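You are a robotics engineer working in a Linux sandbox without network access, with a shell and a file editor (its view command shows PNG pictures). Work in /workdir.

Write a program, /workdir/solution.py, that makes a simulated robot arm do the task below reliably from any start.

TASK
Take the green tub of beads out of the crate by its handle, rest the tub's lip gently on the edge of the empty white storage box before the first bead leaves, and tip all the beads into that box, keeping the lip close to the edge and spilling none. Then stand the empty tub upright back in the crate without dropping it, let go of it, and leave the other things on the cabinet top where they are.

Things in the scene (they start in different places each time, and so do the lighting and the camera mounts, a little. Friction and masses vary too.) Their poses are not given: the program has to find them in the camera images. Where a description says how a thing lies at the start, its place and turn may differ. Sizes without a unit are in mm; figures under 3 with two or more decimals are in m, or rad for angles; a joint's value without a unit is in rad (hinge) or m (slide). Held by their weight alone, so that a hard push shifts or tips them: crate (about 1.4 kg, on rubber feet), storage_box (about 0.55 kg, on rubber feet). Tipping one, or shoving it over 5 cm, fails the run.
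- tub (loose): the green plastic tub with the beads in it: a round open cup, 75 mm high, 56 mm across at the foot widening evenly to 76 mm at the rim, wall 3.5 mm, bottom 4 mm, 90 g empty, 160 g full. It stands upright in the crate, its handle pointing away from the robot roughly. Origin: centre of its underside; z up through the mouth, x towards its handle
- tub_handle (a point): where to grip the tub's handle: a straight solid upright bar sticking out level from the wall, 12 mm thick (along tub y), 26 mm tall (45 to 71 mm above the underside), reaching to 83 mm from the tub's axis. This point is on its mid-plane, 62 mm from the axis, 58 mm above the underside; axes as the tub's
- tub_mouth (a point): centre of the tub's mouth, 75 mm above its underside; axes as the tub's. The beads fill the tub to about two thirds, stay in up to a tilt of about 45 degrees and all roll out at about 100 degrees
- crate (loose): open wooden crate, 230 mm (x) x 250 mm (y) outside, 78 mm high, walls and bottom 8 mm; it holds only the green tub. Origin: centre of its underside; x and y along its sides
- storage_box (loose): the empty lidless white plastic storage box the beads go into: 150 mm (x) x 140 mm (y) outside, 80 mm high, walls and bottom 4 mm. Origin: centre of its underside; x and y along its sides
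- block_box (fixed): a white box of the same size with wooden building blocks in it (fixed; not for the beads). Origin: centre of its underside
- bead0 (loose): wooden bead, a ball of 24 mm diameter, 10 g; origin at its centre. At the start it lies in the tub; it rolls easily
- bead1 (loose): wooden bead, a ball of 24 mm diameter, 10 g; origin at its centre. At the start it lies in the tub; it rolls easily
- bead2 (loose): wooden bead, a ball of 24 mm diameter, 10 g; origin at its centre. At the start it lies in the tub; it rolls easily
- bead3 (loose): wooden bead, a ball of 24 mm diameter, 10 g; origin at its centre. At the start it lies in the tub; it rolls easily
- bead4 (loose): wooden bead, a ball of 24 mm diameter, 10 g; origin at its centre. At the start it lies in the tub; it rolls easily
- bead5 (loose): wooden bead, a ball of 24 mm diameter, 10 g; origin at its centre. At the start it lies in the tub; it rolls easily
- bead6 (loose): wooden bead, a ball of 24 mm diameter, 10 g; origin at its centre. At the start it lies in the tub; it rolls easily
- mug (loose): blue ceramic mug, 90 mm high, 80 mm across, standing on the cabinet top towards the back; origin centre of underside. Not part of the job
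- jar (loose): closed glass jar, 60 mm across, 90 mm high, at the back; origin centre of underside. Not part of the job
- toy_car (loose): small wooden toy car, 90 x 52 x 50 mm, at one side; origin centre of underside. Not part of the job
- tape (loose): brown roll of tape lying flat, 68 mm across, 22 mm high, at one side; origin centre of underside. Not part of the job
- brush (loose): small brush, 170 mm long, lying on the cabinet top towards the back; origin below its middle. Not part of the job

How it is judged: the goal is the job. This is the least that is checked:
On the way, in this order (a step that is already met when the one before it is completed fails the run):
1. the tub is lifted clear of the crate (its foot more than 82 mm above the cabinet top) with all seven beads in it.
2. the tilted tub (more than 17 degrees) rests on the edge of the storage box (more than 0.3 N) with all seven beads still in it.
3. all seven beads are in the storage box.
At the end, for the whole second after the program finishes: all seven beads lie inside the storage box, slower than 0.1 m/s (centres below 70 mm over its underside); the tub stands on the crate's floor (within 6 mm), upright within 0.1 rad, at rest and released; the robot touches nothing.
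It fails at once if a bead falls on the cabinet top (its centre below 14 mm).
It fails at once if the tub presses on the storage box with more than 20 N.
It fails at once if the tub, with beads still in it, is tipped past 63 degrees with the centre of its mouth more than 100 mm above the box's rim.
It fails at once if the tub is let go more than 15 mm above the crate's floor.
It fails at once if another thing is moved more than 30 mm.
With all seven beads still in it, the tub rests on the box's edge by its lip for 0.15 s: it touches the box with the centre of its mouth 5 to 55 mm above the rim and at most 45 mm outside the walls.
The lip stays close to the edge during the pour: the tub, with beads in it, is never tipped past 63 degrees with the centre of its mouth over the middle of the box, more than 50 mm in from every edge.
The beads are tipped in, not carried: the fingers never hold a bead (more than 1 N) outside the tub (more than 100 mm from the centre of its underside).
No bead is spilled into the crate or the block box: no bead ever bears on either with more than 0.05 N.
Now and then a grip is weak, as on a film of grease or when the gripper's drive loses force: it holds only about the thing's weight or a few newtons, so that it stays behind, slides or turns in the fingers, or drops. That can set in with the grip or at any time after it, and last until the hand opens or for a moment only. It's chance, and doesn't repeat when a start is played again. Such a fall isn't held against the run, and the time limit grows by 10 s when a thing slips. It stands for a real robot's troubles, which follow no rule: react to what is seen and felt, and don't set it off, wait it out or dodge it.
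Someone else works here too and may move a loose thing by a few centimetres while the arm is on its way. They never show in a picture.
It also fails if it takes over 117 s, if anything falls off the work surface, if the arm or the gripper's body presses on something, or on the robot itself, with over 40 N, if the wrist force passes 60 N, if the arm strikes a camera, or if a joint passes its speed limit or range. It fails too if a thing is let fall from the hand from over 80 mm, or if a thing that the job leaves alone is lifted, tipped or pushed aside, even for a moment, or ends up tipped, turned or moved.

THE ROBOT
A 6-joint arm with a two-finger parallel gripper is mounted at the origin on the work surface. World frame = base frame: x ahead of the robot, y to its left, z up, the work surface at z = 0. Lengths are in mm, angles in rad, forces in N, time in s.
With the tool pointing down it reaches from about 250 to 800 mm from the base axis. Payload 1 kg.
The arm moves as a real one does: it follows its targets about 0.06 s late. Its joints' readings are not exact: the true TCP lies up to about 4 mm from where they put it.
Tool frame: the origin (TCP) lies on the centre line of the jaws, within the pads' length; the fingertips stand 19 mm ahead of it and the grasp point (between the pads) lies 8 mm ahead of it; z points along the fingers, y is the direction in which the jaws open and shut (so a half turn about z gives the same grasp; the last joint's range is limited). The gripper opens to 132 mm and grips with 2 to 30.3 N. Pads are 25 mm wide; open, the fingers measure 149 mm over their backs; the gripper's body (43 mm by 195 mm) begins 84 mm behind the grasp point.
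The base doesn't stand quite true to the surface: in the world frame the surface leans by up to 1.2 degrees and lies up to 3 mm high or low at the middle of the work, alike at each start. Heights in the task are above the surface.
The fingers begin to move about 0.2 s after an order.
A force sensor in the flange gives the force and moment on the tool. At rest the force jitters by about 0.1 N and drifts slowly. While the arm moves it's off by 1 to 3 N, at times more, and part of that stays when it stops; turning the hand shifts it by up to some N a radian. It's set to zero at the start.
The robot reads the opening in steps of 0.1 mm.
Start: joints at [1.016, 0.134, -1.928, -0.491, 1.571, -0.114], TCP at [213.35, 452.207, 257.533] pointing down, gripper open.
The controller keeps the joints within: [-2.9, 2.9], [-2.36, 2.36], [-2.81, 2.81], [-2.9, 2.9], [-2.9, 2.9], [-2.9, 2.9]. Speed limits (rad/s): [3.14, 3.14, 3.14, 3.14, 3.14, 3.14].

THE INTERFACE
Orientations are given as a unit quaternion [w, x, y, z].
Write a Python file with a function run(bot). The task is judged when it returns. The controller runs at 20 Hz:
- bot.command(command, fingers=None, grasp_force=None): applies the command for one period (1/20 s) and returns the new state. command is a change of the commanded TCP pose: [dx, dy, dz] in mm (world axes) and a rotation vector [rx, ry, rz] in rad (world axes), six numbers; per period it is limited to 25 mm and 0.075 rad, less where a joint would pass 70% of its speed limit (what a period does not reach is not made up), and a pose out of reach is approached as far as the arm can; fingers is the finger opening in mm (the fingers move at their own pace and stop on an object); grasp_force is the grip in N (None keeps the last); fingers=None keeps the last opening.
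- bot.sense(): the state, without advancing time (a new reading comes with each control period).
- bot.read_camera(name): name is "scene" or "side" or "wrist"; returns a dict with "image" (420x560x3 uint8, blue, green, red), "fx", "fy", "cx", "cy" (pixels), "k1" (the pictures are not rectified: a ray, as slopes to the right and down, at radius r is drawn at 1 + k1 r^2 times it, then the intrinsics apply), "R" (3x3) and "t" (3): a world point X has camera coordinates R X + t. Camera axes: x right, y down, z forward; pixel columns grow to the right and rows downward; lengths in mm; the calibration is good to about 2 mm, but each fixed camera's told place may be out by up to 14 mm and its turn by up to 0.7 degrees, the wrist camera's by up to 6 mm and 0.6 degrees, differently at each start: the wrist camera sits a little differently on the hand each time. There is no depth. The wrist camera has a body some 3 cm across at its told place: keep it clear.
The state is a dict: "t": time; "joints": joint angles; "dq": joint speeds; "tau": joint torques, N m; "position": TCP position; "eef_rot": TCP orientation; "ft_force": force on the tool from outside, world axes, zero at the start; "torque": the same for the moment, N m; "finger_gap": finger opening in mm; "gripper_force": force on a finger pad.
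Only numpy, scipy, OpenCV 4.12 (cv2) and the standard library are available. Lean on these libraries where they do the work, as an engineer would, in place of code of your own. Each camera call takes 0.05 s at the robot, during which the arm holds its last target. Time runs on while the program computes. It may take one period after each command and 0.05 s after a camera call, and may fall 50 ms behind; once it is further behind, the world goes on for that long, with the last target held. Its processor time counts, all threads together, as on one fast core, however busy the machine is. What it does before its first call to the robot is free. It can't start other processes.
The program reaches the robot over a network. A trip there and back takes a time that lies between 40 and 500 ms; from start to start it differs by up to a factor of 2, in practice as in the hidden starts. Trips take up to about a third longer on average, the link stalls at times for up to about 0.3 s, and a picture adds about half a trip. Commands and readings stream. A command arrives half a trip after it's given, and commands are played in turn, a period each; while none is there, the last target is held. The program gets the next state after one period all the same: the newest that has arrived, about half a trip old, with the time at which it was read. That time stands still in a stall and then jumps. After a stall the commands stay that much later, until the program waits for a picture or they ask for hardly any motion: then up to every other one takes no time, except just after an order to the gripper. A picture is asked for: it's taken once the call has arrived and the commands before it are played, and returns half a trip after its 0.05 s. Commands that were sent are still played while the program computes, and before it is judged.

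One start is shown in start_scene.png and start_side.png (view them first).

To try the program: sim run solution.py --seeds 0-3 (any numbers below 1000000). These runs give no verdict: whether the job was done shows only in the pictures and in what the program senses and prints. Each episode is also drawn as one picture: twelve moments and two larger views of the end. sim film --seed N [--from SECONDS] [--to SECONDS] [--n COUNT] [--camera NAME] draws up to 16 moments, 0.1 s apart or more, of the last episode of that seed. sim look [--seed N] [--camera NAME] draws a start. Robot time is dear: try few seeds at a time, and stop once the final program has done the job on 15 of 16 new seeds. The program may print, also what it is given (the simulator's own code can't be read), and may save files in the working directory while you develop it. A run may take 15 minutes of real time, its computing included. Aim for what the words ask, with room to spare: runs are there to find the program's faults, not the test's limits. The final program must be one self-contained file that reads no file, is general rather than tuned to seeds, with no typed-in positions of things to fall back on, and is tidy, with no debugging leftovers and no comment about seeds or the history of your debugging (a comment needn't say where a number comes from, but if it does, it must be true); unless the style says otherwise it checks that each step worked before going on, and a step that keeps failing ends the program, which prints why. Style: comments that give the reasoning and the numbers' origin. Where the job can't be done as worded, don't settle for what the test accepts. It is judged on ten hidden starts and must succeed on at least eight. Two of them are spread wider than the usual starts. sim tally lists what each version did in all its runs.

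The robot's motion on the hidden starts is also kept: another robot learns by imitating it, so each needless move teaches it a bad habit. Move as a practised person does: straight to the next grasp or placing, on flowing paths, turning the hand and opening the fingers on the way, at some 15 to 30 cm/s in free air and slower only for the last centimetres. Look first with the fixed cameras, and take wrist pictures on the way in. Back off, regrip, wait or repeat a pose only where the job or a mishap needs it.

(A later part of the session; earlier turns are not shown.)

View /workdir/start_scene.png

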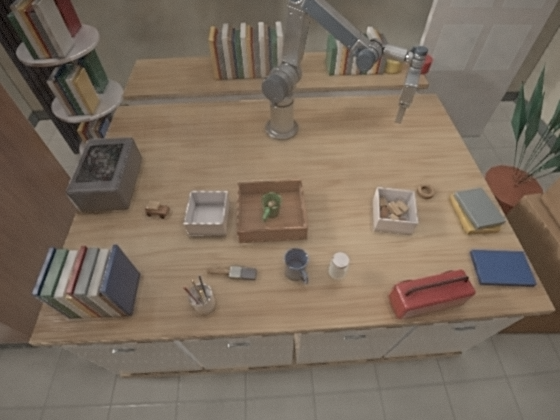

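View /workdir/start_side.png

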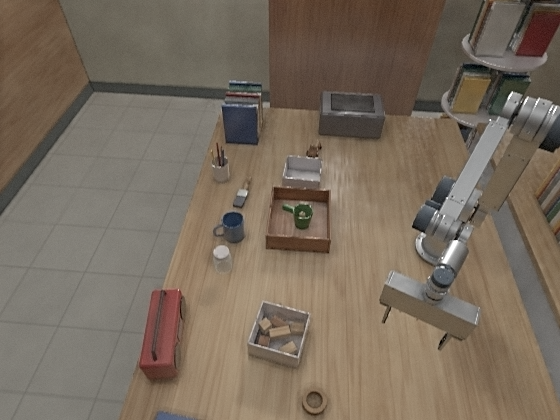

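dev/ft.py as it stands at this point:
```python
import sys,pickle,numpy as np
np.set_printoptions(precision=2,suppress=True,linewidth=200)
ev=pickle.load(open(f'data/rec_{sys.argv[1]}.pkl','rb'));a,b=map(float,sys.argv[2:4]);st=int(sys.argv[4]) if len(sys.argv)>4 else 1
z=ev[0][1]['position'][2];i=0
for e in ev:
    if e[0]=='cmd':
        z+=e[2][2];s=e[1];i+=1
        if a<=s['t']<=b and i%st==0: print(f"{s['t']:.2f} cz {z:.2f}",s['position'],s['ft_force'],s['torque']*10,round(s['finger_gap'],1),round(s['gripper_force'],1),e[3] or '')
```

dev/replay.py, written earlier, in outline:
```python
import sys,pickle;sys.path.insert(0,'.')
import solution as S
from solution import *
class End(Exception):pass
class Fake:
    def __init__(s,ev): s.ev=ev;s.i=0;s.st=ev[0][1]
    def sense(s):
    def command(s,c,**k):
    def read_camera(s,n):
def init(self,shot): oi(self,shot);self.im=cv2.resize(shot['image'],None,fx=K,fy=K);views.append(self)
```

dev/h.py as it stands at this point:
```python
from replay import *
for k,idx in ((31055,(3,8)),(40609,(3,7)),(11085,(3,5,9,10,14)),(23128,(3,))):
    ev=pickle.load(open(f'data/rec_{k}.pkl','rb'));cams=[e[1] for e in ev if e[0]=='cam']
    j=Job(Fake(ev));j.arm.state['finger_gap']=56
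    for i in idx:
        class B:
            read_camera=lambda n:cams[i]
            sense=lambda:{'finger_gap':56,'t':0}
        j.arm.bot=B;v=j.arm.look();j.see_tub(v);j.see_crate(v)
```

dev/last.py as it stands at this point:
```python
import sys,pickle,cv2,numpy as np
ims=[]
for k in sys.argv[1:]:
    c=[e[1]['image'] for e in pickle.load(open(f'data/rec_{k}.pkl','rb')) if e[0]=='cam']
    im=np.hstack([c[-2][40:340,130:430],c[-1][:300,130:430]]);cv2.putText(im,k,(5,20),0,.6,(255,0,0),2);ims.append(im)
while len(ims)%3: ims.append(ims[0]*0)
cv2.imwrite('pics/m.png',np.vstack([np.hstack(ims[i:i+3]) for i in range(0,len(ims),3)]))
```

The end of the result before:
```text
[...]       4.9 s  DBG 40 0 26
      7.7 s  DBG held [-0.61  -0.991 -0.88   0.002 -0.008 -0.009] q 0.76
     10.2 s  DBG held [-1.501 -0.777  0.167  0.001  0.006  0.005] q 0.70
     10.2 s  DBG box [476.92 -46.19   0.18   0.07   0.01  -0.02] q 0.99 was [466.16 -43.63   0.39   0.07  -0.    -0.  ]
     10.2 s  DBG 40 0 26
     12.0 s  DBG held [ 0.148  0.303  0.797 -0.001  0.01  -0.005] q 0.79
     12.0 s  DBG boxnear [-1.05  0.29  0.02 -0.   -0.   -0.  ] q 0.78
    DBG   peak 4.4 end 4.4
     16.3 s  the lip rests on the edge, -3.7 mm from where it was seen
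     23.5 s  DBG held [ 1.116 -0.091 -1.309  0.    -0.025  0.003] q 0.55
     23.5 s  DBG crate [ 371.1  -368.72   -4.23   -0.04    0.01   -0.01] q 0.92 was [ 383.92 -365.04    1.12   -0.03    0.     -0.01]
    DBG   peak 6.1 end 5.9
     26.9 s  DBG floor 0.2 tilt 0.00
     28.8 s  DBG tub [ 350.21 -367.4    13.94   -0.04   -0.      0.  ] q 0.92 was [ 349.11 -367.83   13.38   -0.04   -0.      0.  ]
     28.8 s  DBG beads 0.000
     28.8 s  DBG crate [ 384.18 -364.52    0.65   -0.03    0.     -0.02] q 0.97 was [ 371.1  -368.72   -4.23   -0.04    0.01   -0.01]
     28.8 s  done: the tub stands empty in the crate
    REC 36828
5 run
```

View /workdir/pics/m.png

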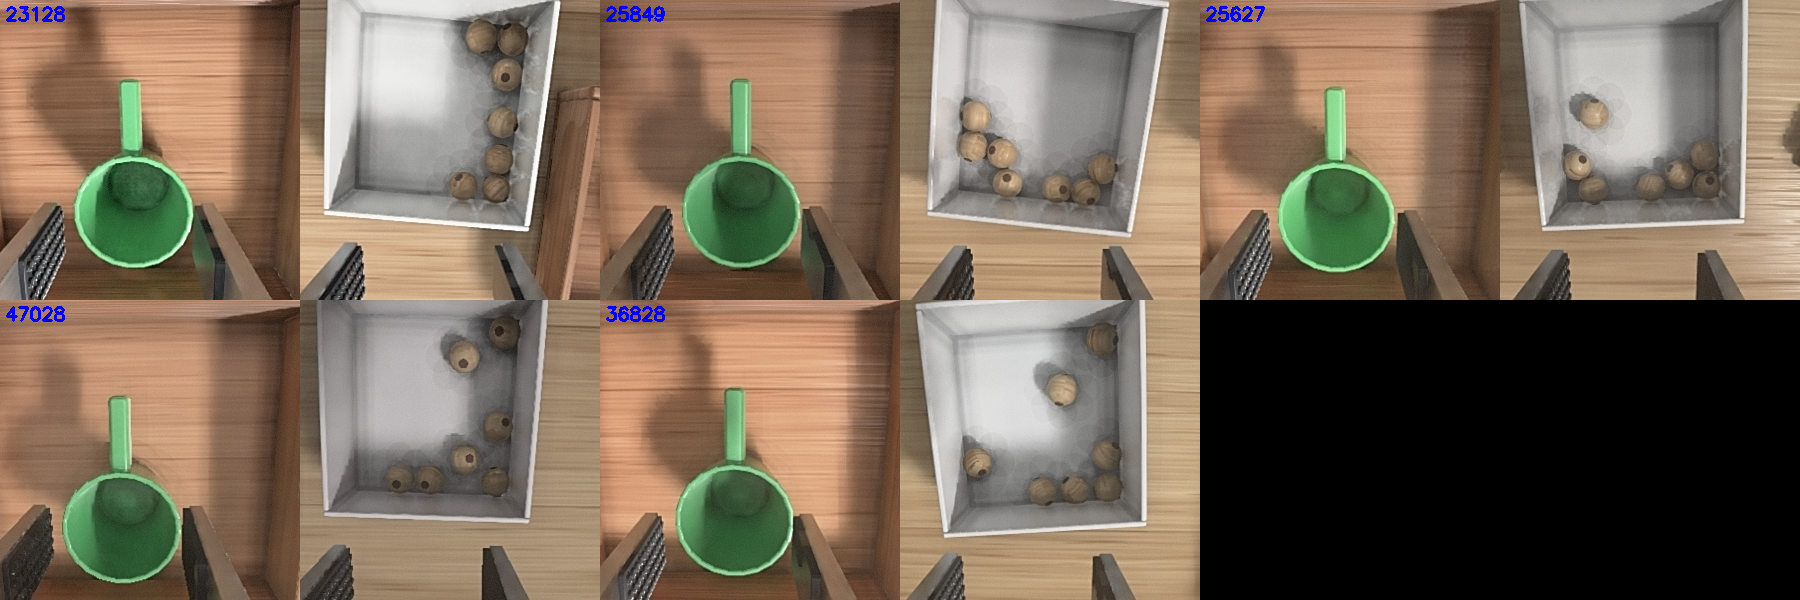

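```bash
cd /workdir; python3 dev/ft.py 47028 9 10.7;echo; python3 dev/ft.py 36828 10.2 11.5 | awk '{print $1,$NF,$(NF-1)}' | paste -s; cat > dev/h.py <<'E'
from replay import *
ims=[]
def f3(view,feature,solids,*a,**k):
    r=of(view,feature,solids,*a,**k)
    if solids is TUB_HELD:
        Z=2;im=cv2.resize(view.raw,None,fx=Z,fy=Z);w=cv2.cvtColor(cv2.resize(np.clip(view.green*300+128,0,255).astype(np.uint8),None,fx=Z,fy=Z),cv2.COLOR_GRAY2BGR)
        p,n=outline(view,solids,r[0],4)
        for q in view.project(apply(r[0],p)):
            if not sample(view.hidden,q[None],1)[0]: cv2.circle(w,tuple(np.round((q+.5)*Z-.5).astype(int)),1,(0,0,255),-1)
        o=np.hstack([m[340:840,380:720] for m in(im,w)]);cv2.putText(o,f'{r[1]:.2f}',(5,20),0,.7,(255,0,0),2);ims.append((r[1],o))
    return r
S.fit=f3
def init(self,shot): oi(self,shot);self.raw=shot['image']
View.__init__=init
for k in sys.argv[1:]:
    try: S.run(Fake(pickle.load(open(f'data/rec_{k}.pkl','rb'))))
    except End: pass
ims=[o for q,o in sorted(ims,key=lambda a:a[0])][:18:2]
cv2.imwrite('pics/m.png',np.vstack([np.hstack(ims[i:i+3]) for i in (0,3,6)]))
E
python3 dev/h.py 25849 47028 36828 23128 25627 >/dev/null
```

View /workdir/pics/m.png

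```text
9.15 cz 195.83 [ 603.7  -169.38  196.96] [ 1.15 -1.27 -2.59] [ 0.93 -4.78 -0.55] 11.9 29.8 {'grasp_force': 15}
9.18 cz 195.98 [ 603.71 -169.38  196.87] [ 1.07 -1.23 -2.  ] [ 0.94 -4.82 -0.62] 11.9 29.8 
9.18 cz 196.37 [ 603.71 -169.38  196.87] [ 1.07 -1.23 -2.  ] [ 0.94 -4.82 -0.62] 11.9 29.8 
9.18 cz 197.07 [ 603.71 -169.38  196.87] [ 1.07 -1.23 -2.  ] [ 0.94 -4.82 -0.62] 11.9 29.8 
9.18 cz 198.10 [ 603.71 -169.38  196.87] [ 1.07 -1.23 -2.  ] [ 0.94 -4.82 -0.62] 11.9 29.8 
9.40 cz 199.37 [ 603.96 -169.46  196.79] [ 0.66 -1.55 -2.31] [ 0.88 -4.61 -0.48] 11.9 29.8 
9.47 cz 200.78 [ 604.   -169.48  196.84] [ 0.89 -1.61 -2.25] [ 0.88 -4.77 -0.61] 11.9 29.8 
9.53 cz 202.15 [ 604.   -169.49  196.82] [ 0.64 -1.67 -1.91] [ 0.89 -4.67 -0.69] 11.9 29.8 
9.57 cz 203.30 [ 604.06 -169.59  196.82] [ 0.72 -1.85 -2.32] [ 0.75 -5.01 -0.46] 12.0 15.0 
9.59 cz 204.08 [ 604.07 -169.62  196.83] [ 0.8  -1.63 -2.68] [ 0.46 -4.47 -0.27] 12.0 15.0 
9.68 cz 204.38 [ 604.66 -169.78  196.96] [-0.16 -1.3  -3.12] [ 0.97 -4.17 -0.59] 12.0 15.0 
9.72 cz 204.03 [ 606.3 -170.   197.3] [-0.16 -1.97 -2.03] [ 0.74 -4.19 -0.45] 12.0 15.0 
9.78 cz 202.56 [ 608.77 -169.86  197.2 ] [ 0.29 -3.31 -2.12] [ 0.05 -2.44 -0.37] 12.0 10.7 
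9.81 cz 197.91 [ 610.44 -169.52  197.13] [ 1.48 -2.73 -2.02] [ 0.34 -2.44 -0.43] 12.0 8.4 
9.87 cz 194.43 [ 614.15 -168.58  197.4 ] [ 0.76 -1.24 -2.09] [ 0.35 -3.77 -0.27] 12.0 15.0 
9.92 cz 192.10 [ 618.25 -167.5   198.51] [ 0.94 -0.63 -1.79] [ 0.98 -3.78 -0.67] 12.0 15.0 
9.97 cz 190.94 [ 623.2  -166.34  200.13] [ 1.98 -1.14 -1.91] [ 0.95 -3.56 -0.64] 12.0 15.0 
10.02 cz 190.94 [ 628.59 -164.98  201.81] [ 2.09 -1.3  -2.76] [ 0.66 -3.17 -0.66] 12.0 15.0 

10.38 15} {'grasp_force':	10.41 30.0 11.9	10.47 30.0 11.9	10.49 30.0 11.9	10.54 30.0 11.9	10.61 15.0 12.0	10.67 15.0 12.0	10.71 15.0 12.0	10.77 15.0 12.0	10.81 15.0 12.0	10.86 15.0 12.0	10.92 15.0 12.0	10.97 15.0 12.0	11.03 15.0 12.0	11.07 15.0 12.0	11.12 15.0 12.0	11.18 15.0 12.0	11.22 15.0 12.0	11.28 15.0 12.0	11.32 15.0 12.0	11.38 15.0 12.0	11.43 15.0 12.0	11.47 15.0 12.0
```

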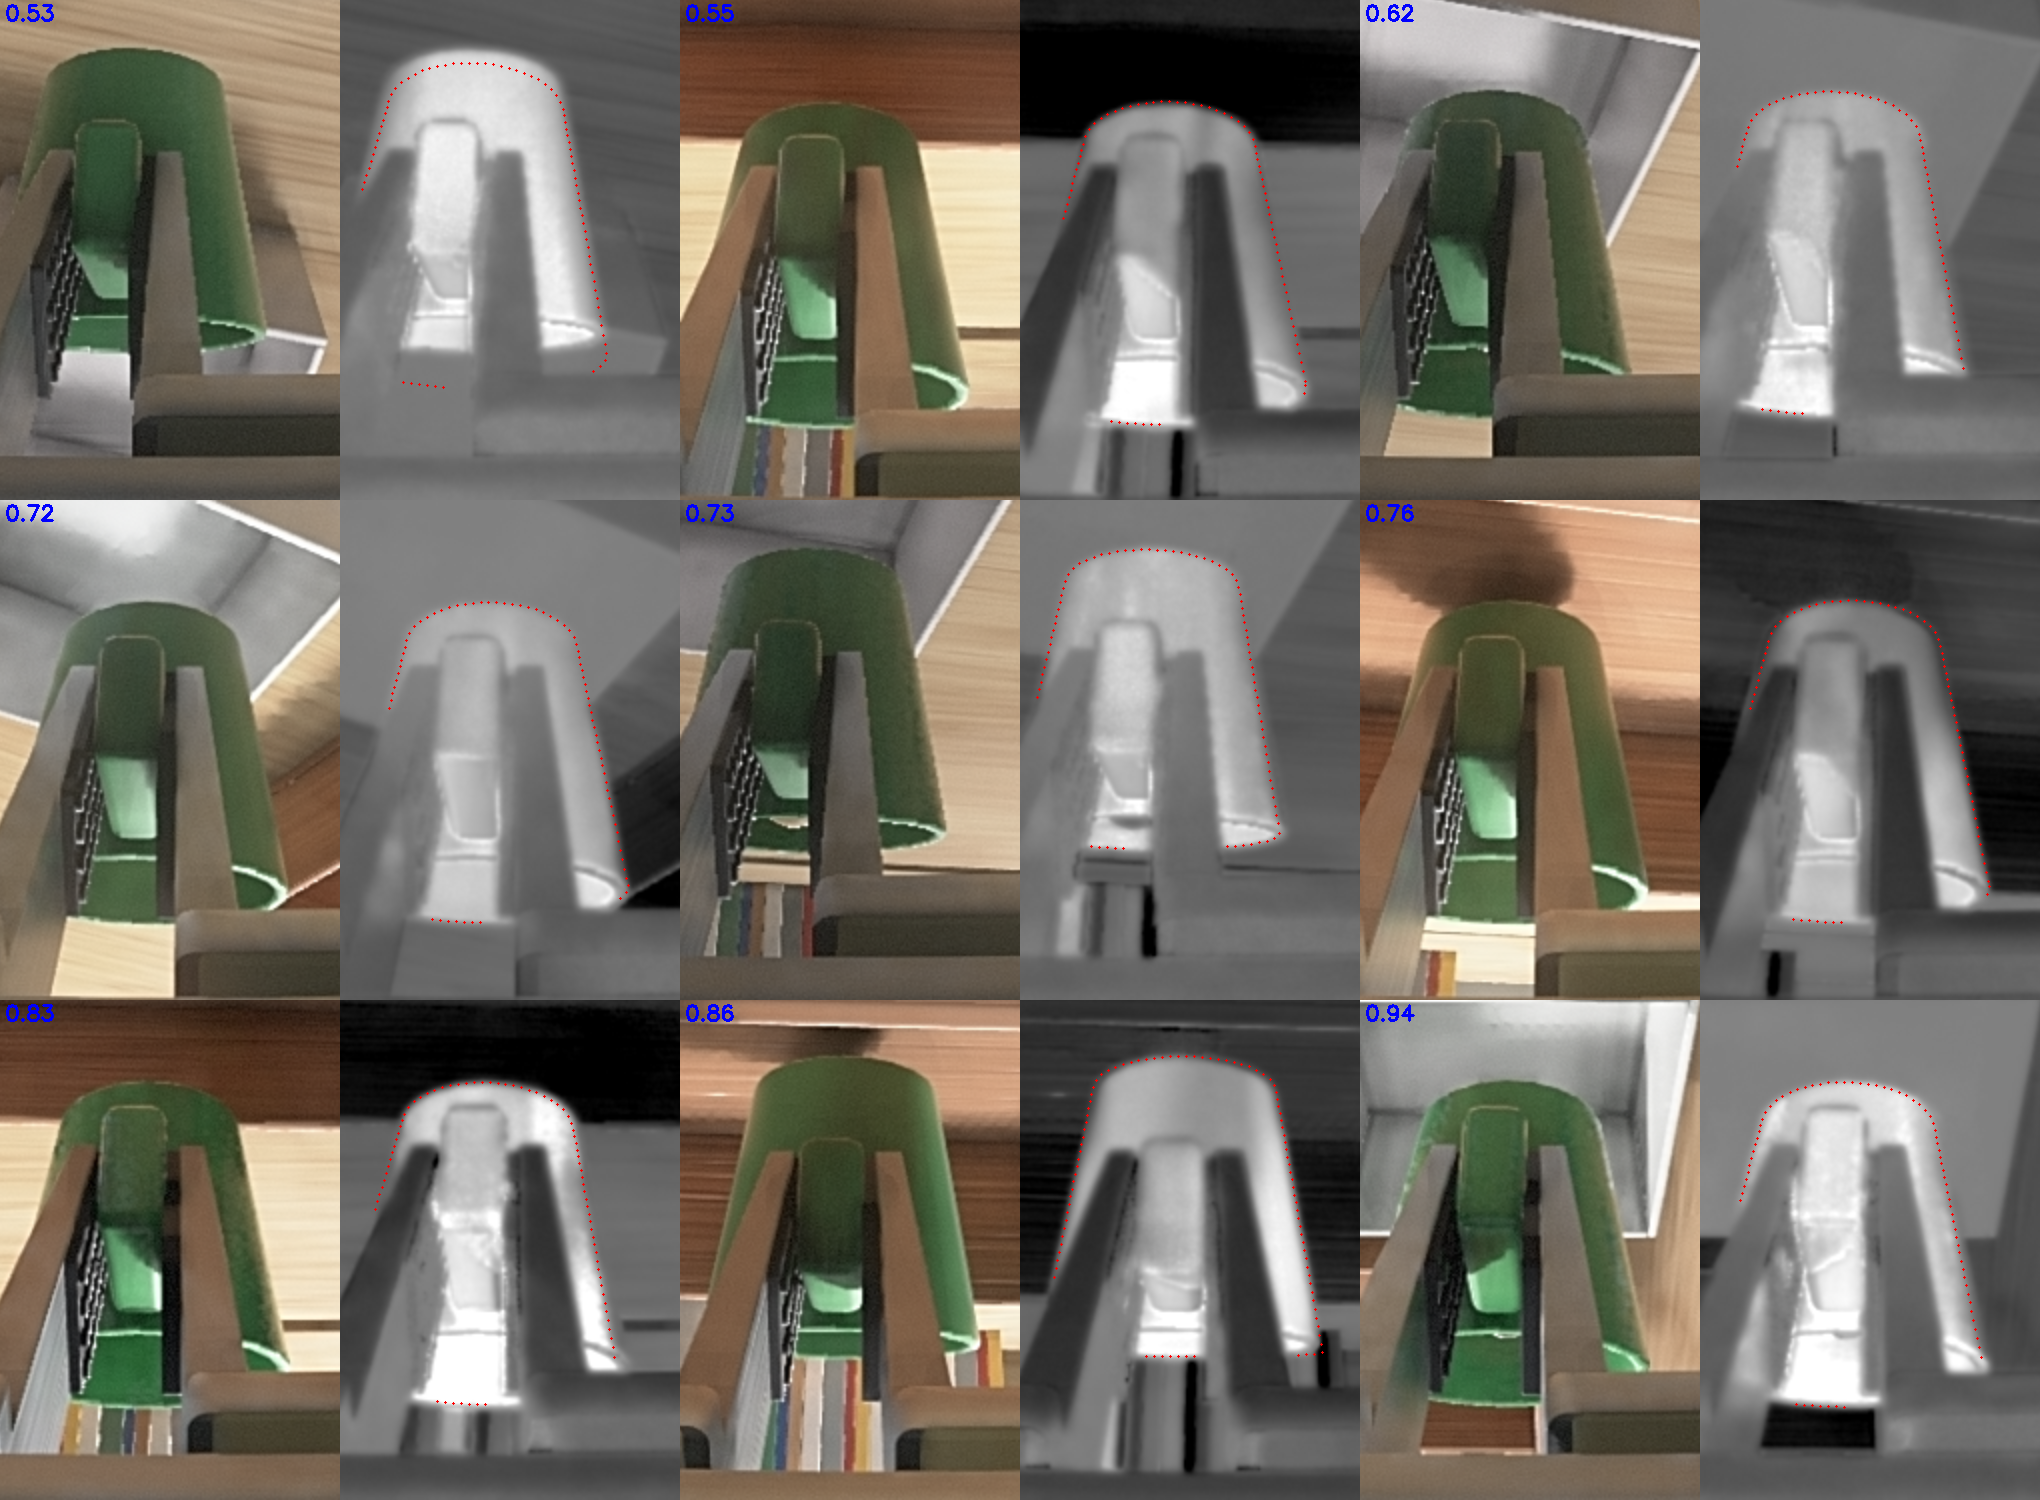

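```bash
cd /workdir; cat > dev/h.py <<'E'
from replay import *
import io,contextlib
def init(self,shot): oi(self,shot);self.raw=shot['image']
View.__init__=init;S.fit=of
sg=Job.see_grasp;sc=Job.see_crate;D=[];C=[]
def g(self,view): h=view.hidden.copy();r=sg(self,view);D.append((view,h,self.grasp.copy()));return r
def c(self,view): C.append((view,self.crate.copy(),self.floor));return sc(self,view)
Job.see_grasp=g;Job.see_crate=c
runs={}
for k in sys.argv[1:]:
    D.clear();C.clear()
    with contextlib.redirect_stdout(io.StringIO()):
        try: S.run(Fake(pickle.load(open(f'data/rec_{k}.pkl','rb'))))
        except End: pass
    runs[k]=(list(D),list(C))
def lin(v):
    b,g,r=cv2.split(v.raw.astype(np.float32));return cv2.GaussianBlur(g-np.maximum(r,b),(0,0),.7)/100
def lin2(v):
    b,g,r=cv2.split(v.raw.astype(np.float32));return cv2.GaussianBlur(g-r,(0,0),.7)/100
for name,F,R in (('log',lambda v:v.green,.45),('lin',lin,.2),('lin2',lin2,.2)):
    M=[apply(inv(HANDLE), s) for s in (np.vstack([ring(28-R, 0), ring(38-R, 75)]), TUB[1])];print(name)
    for k,(D,_) in runs.items():
        o=[]
        for v,h,gr in D:
            keep=v.hidden;v.hidden=h
            T,q=of(v,F(v),M,v.tool@inv(gr)@HANDLE,(3,1,3,.005,.03,.005),.06,(6,3,2),3);v.hidden=keep
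            x,_,z,_,t,_=coords(inv(T)@v.tool@pose(z=8)@DOWN);o.append(f'{x:5.1f}{z:5.1f}{np.degrees(t):6.1f} q{q:.2f}')
        print(' ',k,' | '.join(o))
for name,F,sz in (('closed',lambda v:cv2.morphologyEx(v.warm, cv2.MORPH_CLOSE, np.ones((25, 25))),(114,124)),('closed',lambda v:cv2.morphologyEx(v.warm, cv2.MORPH_CLOSE, np.ones((25, 25))),(111,121)),('plain',lambda v:v.warm,(112,122))):
    print(name,sz);M=[grid((-sz[0],sz[0]),(-sz[1],sz[1]),(0,78))]
    for k,(_,C) in runs.items():
        o=[]
        for v,cr,fl in C:
            c=coords(cr);T=pose(c[0],c[1],fl-8,c[3]);f=F(v)
            T=search(v,f,M,T@pose(yaw=rad([-12,-6,0,6,12])),around(48,6),8,20,.12);T,q=of(v,f,M,T,(10,10,.1,.001,.001,.1),.04,(10,5),8)
            o.append(f'{coords(T)[:2].round()} q{q:.2f}')
        print(' ',k,' | '.join(o))
E
python3 dev/h.py 25849 47028 36828 23128 25627
```

```text
log
  25849  -3.4 -7.0 -54.5 q0.86 |   2.9 -0.6 -51.0 q1.02 |   3.3 -0.0 -50.6 q1.01 |   4.9  2.7 -48.7 q0.99
  47028   1.5  3.9 -37.9 q1.00 |   2.7  1.8 -39.5 q0.73 |   3.2 -0.1 -52.1 q0.98 |   5.8  6.7 -48.1 q0.96 |   1.5 -2.3 -53.4 q0.97 |   2.2  0.7 -50.9 q1.01
  36828   2.0  6.1 -37.1 q0.79 |   2.4  1.6 -39.8 q0.83 |   2.4  0.5 -40.6 q0.98 |   1.4  3.4 -38.3 q0.61
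  23128   0.6 -0.5 -42.1 q0.87 |   1.7  5.4 -38.0 q1.01 |   2.5  0.9 -41.6 q0.96 |   3.0  4.4 -39.2 q0.86
  25627   2.9  5.6 -38.8 q0.96 |   3.3  2.1 -40.8 q0.85 |   3.3  2.1 -40.7 q1.00 |   2.7  4.2 -39.2 q1.01
lin
  25849  -0.2 -2.8 -51.6 q1.02 |   0.4 -2.2 -51.2 q1.02 |   1.3 -0.5 -50.4 q1.01 |   1.9  0.8 -49.1 q1.01
  47028   0.0 -1.3 -40.3 q1.01 |   0.1 -1.3 -40.4 q0.78 |   2.2  2.4 -49.8 q0.99 |   2.7  3.2 -49.5 q0.92 |   1.3  1.7 -50.1 q1.00 |   1.3  0.8 -50.3 q1.01
  36828   1.8  2.7 -38.8 q1.01 |   0.8 -0.4 -40.3 q0.83 |   0.4  0.9 -39.4 q1.00 |   0.9  4.0 -37.2 q0.96
  23128   0.4 -1.2 -42.1 q0.99 |   1.9  5.1 -38.4 q0.99 |   0.4  0.8 -40.7 q1.00 |   1.3  3.0 -39.1 q0.98
  25627   1.6  1.2 -40.8 q1.03 |   1.7  0.9 -40.8 q0.83 |   1.3  2.0 -40.0 q1.03 |   0.8  1.6 -39.8 q1.01
lin2
  25849  -0.2 -2.8 -51.6 q1.02 |   0.5 -2.1 -51.2 q1.02 |   1.4 -0.6 -50.5 q1.00 |   2.0  0.7 -49.1 q1.02
  47028   0.0 -1.3 -40.3 q1.01 |   0.1 -1.3 -40.4 q0.78 |   2.3  2.3 -50.0 q0.99 |   2.7  3.2 -49.5 q0.92 |   1.4  1.5 -50.3 q1.01 |   1.3  0.8 -50.3 q1.01
  36828   1.8  2.7 -38.8 q1.01 |   0.8 -0.4 -40.3 q0.83 |   0.4  0.9 -39.4 q1.00 |   0.9  4.0 -37.2 q0.96
  23128   0.4 -1.2 -42.2 q0.98 |   2.0  5.2 -38.4 q1.02 |   0.5  0.8 -40.7 q1.01 |   1.4  2.9 -39.3 q0.98
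  25627   1.6  1.2 -40.8 q1.03 |   1.7  0.9 -40.8 q0.83 |   1.5  1.9 -40.2 q1.02 |   0.8  1.6 -39.8 q1.01
closed (114, 124)
  25849 [ 487. -179.] q0.31 | [ 497. -189.] q0.49 | [ 494. -181.] q0.45
  47028 [445. 254.] q0.62 | [448. 241.] q0.59 | [444. 249.] q0.45
  36828 [ 383. -366.] q0.56 | [ 388. -365.] q0.47 | [ 383. -368.] q0.72
  23128 [ 412. -333.] q0.64 | [ 422. -335.] q0.59 | [ 417. -333.] q0.73
  25627 [ 488. -103.] q0.69 | [ 500. -108.] q0.39 | [496. -96.] q0.64
closed (111, 121)
  25849 [ 489. -179.] q0.56 | [ 493. -185.] q0.39 | [ 488. -178.] q0.70
  47028 [447. 244.] q0.74 | [445. 245.] q0.61 | [447. 251.] q0.74
  36828 [ 386. -365.] q0.75 | [ 385. -368.] q0.56 | [ 386. -365.] q0.85
  23128 [ 415. -330.] q0.80 | [ 419. -336.] q0.31 | [ 420. -330.] q0.65
  25627 [ 491. -100.] q0.78 | [ 496. -106.] q0.48 | [ 491. -108.] q0.70
plain (112, 122)
  25849 [ 488. -178.] q0.73 | [ 494. -179.] q0.75 | [ 496. -179.] q0.47
  47028 [446. 244.] q0.78 | [447. 251.] q0.93 | [447. 251.] q0.82
  36828 [ 385. -365.] q0.90 | [ 386. -368.] q0.50 | [ 385. -365.] q0.90
  23128 [ 396. -329.] q0.59 | [ 421. -330.] q0.60 | [ 414. -330.] q0.61
  25627 [ 490. -101.] q0.76 | [ 497. -105.] q0.54 | [ 490. -105.] q0.42
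```

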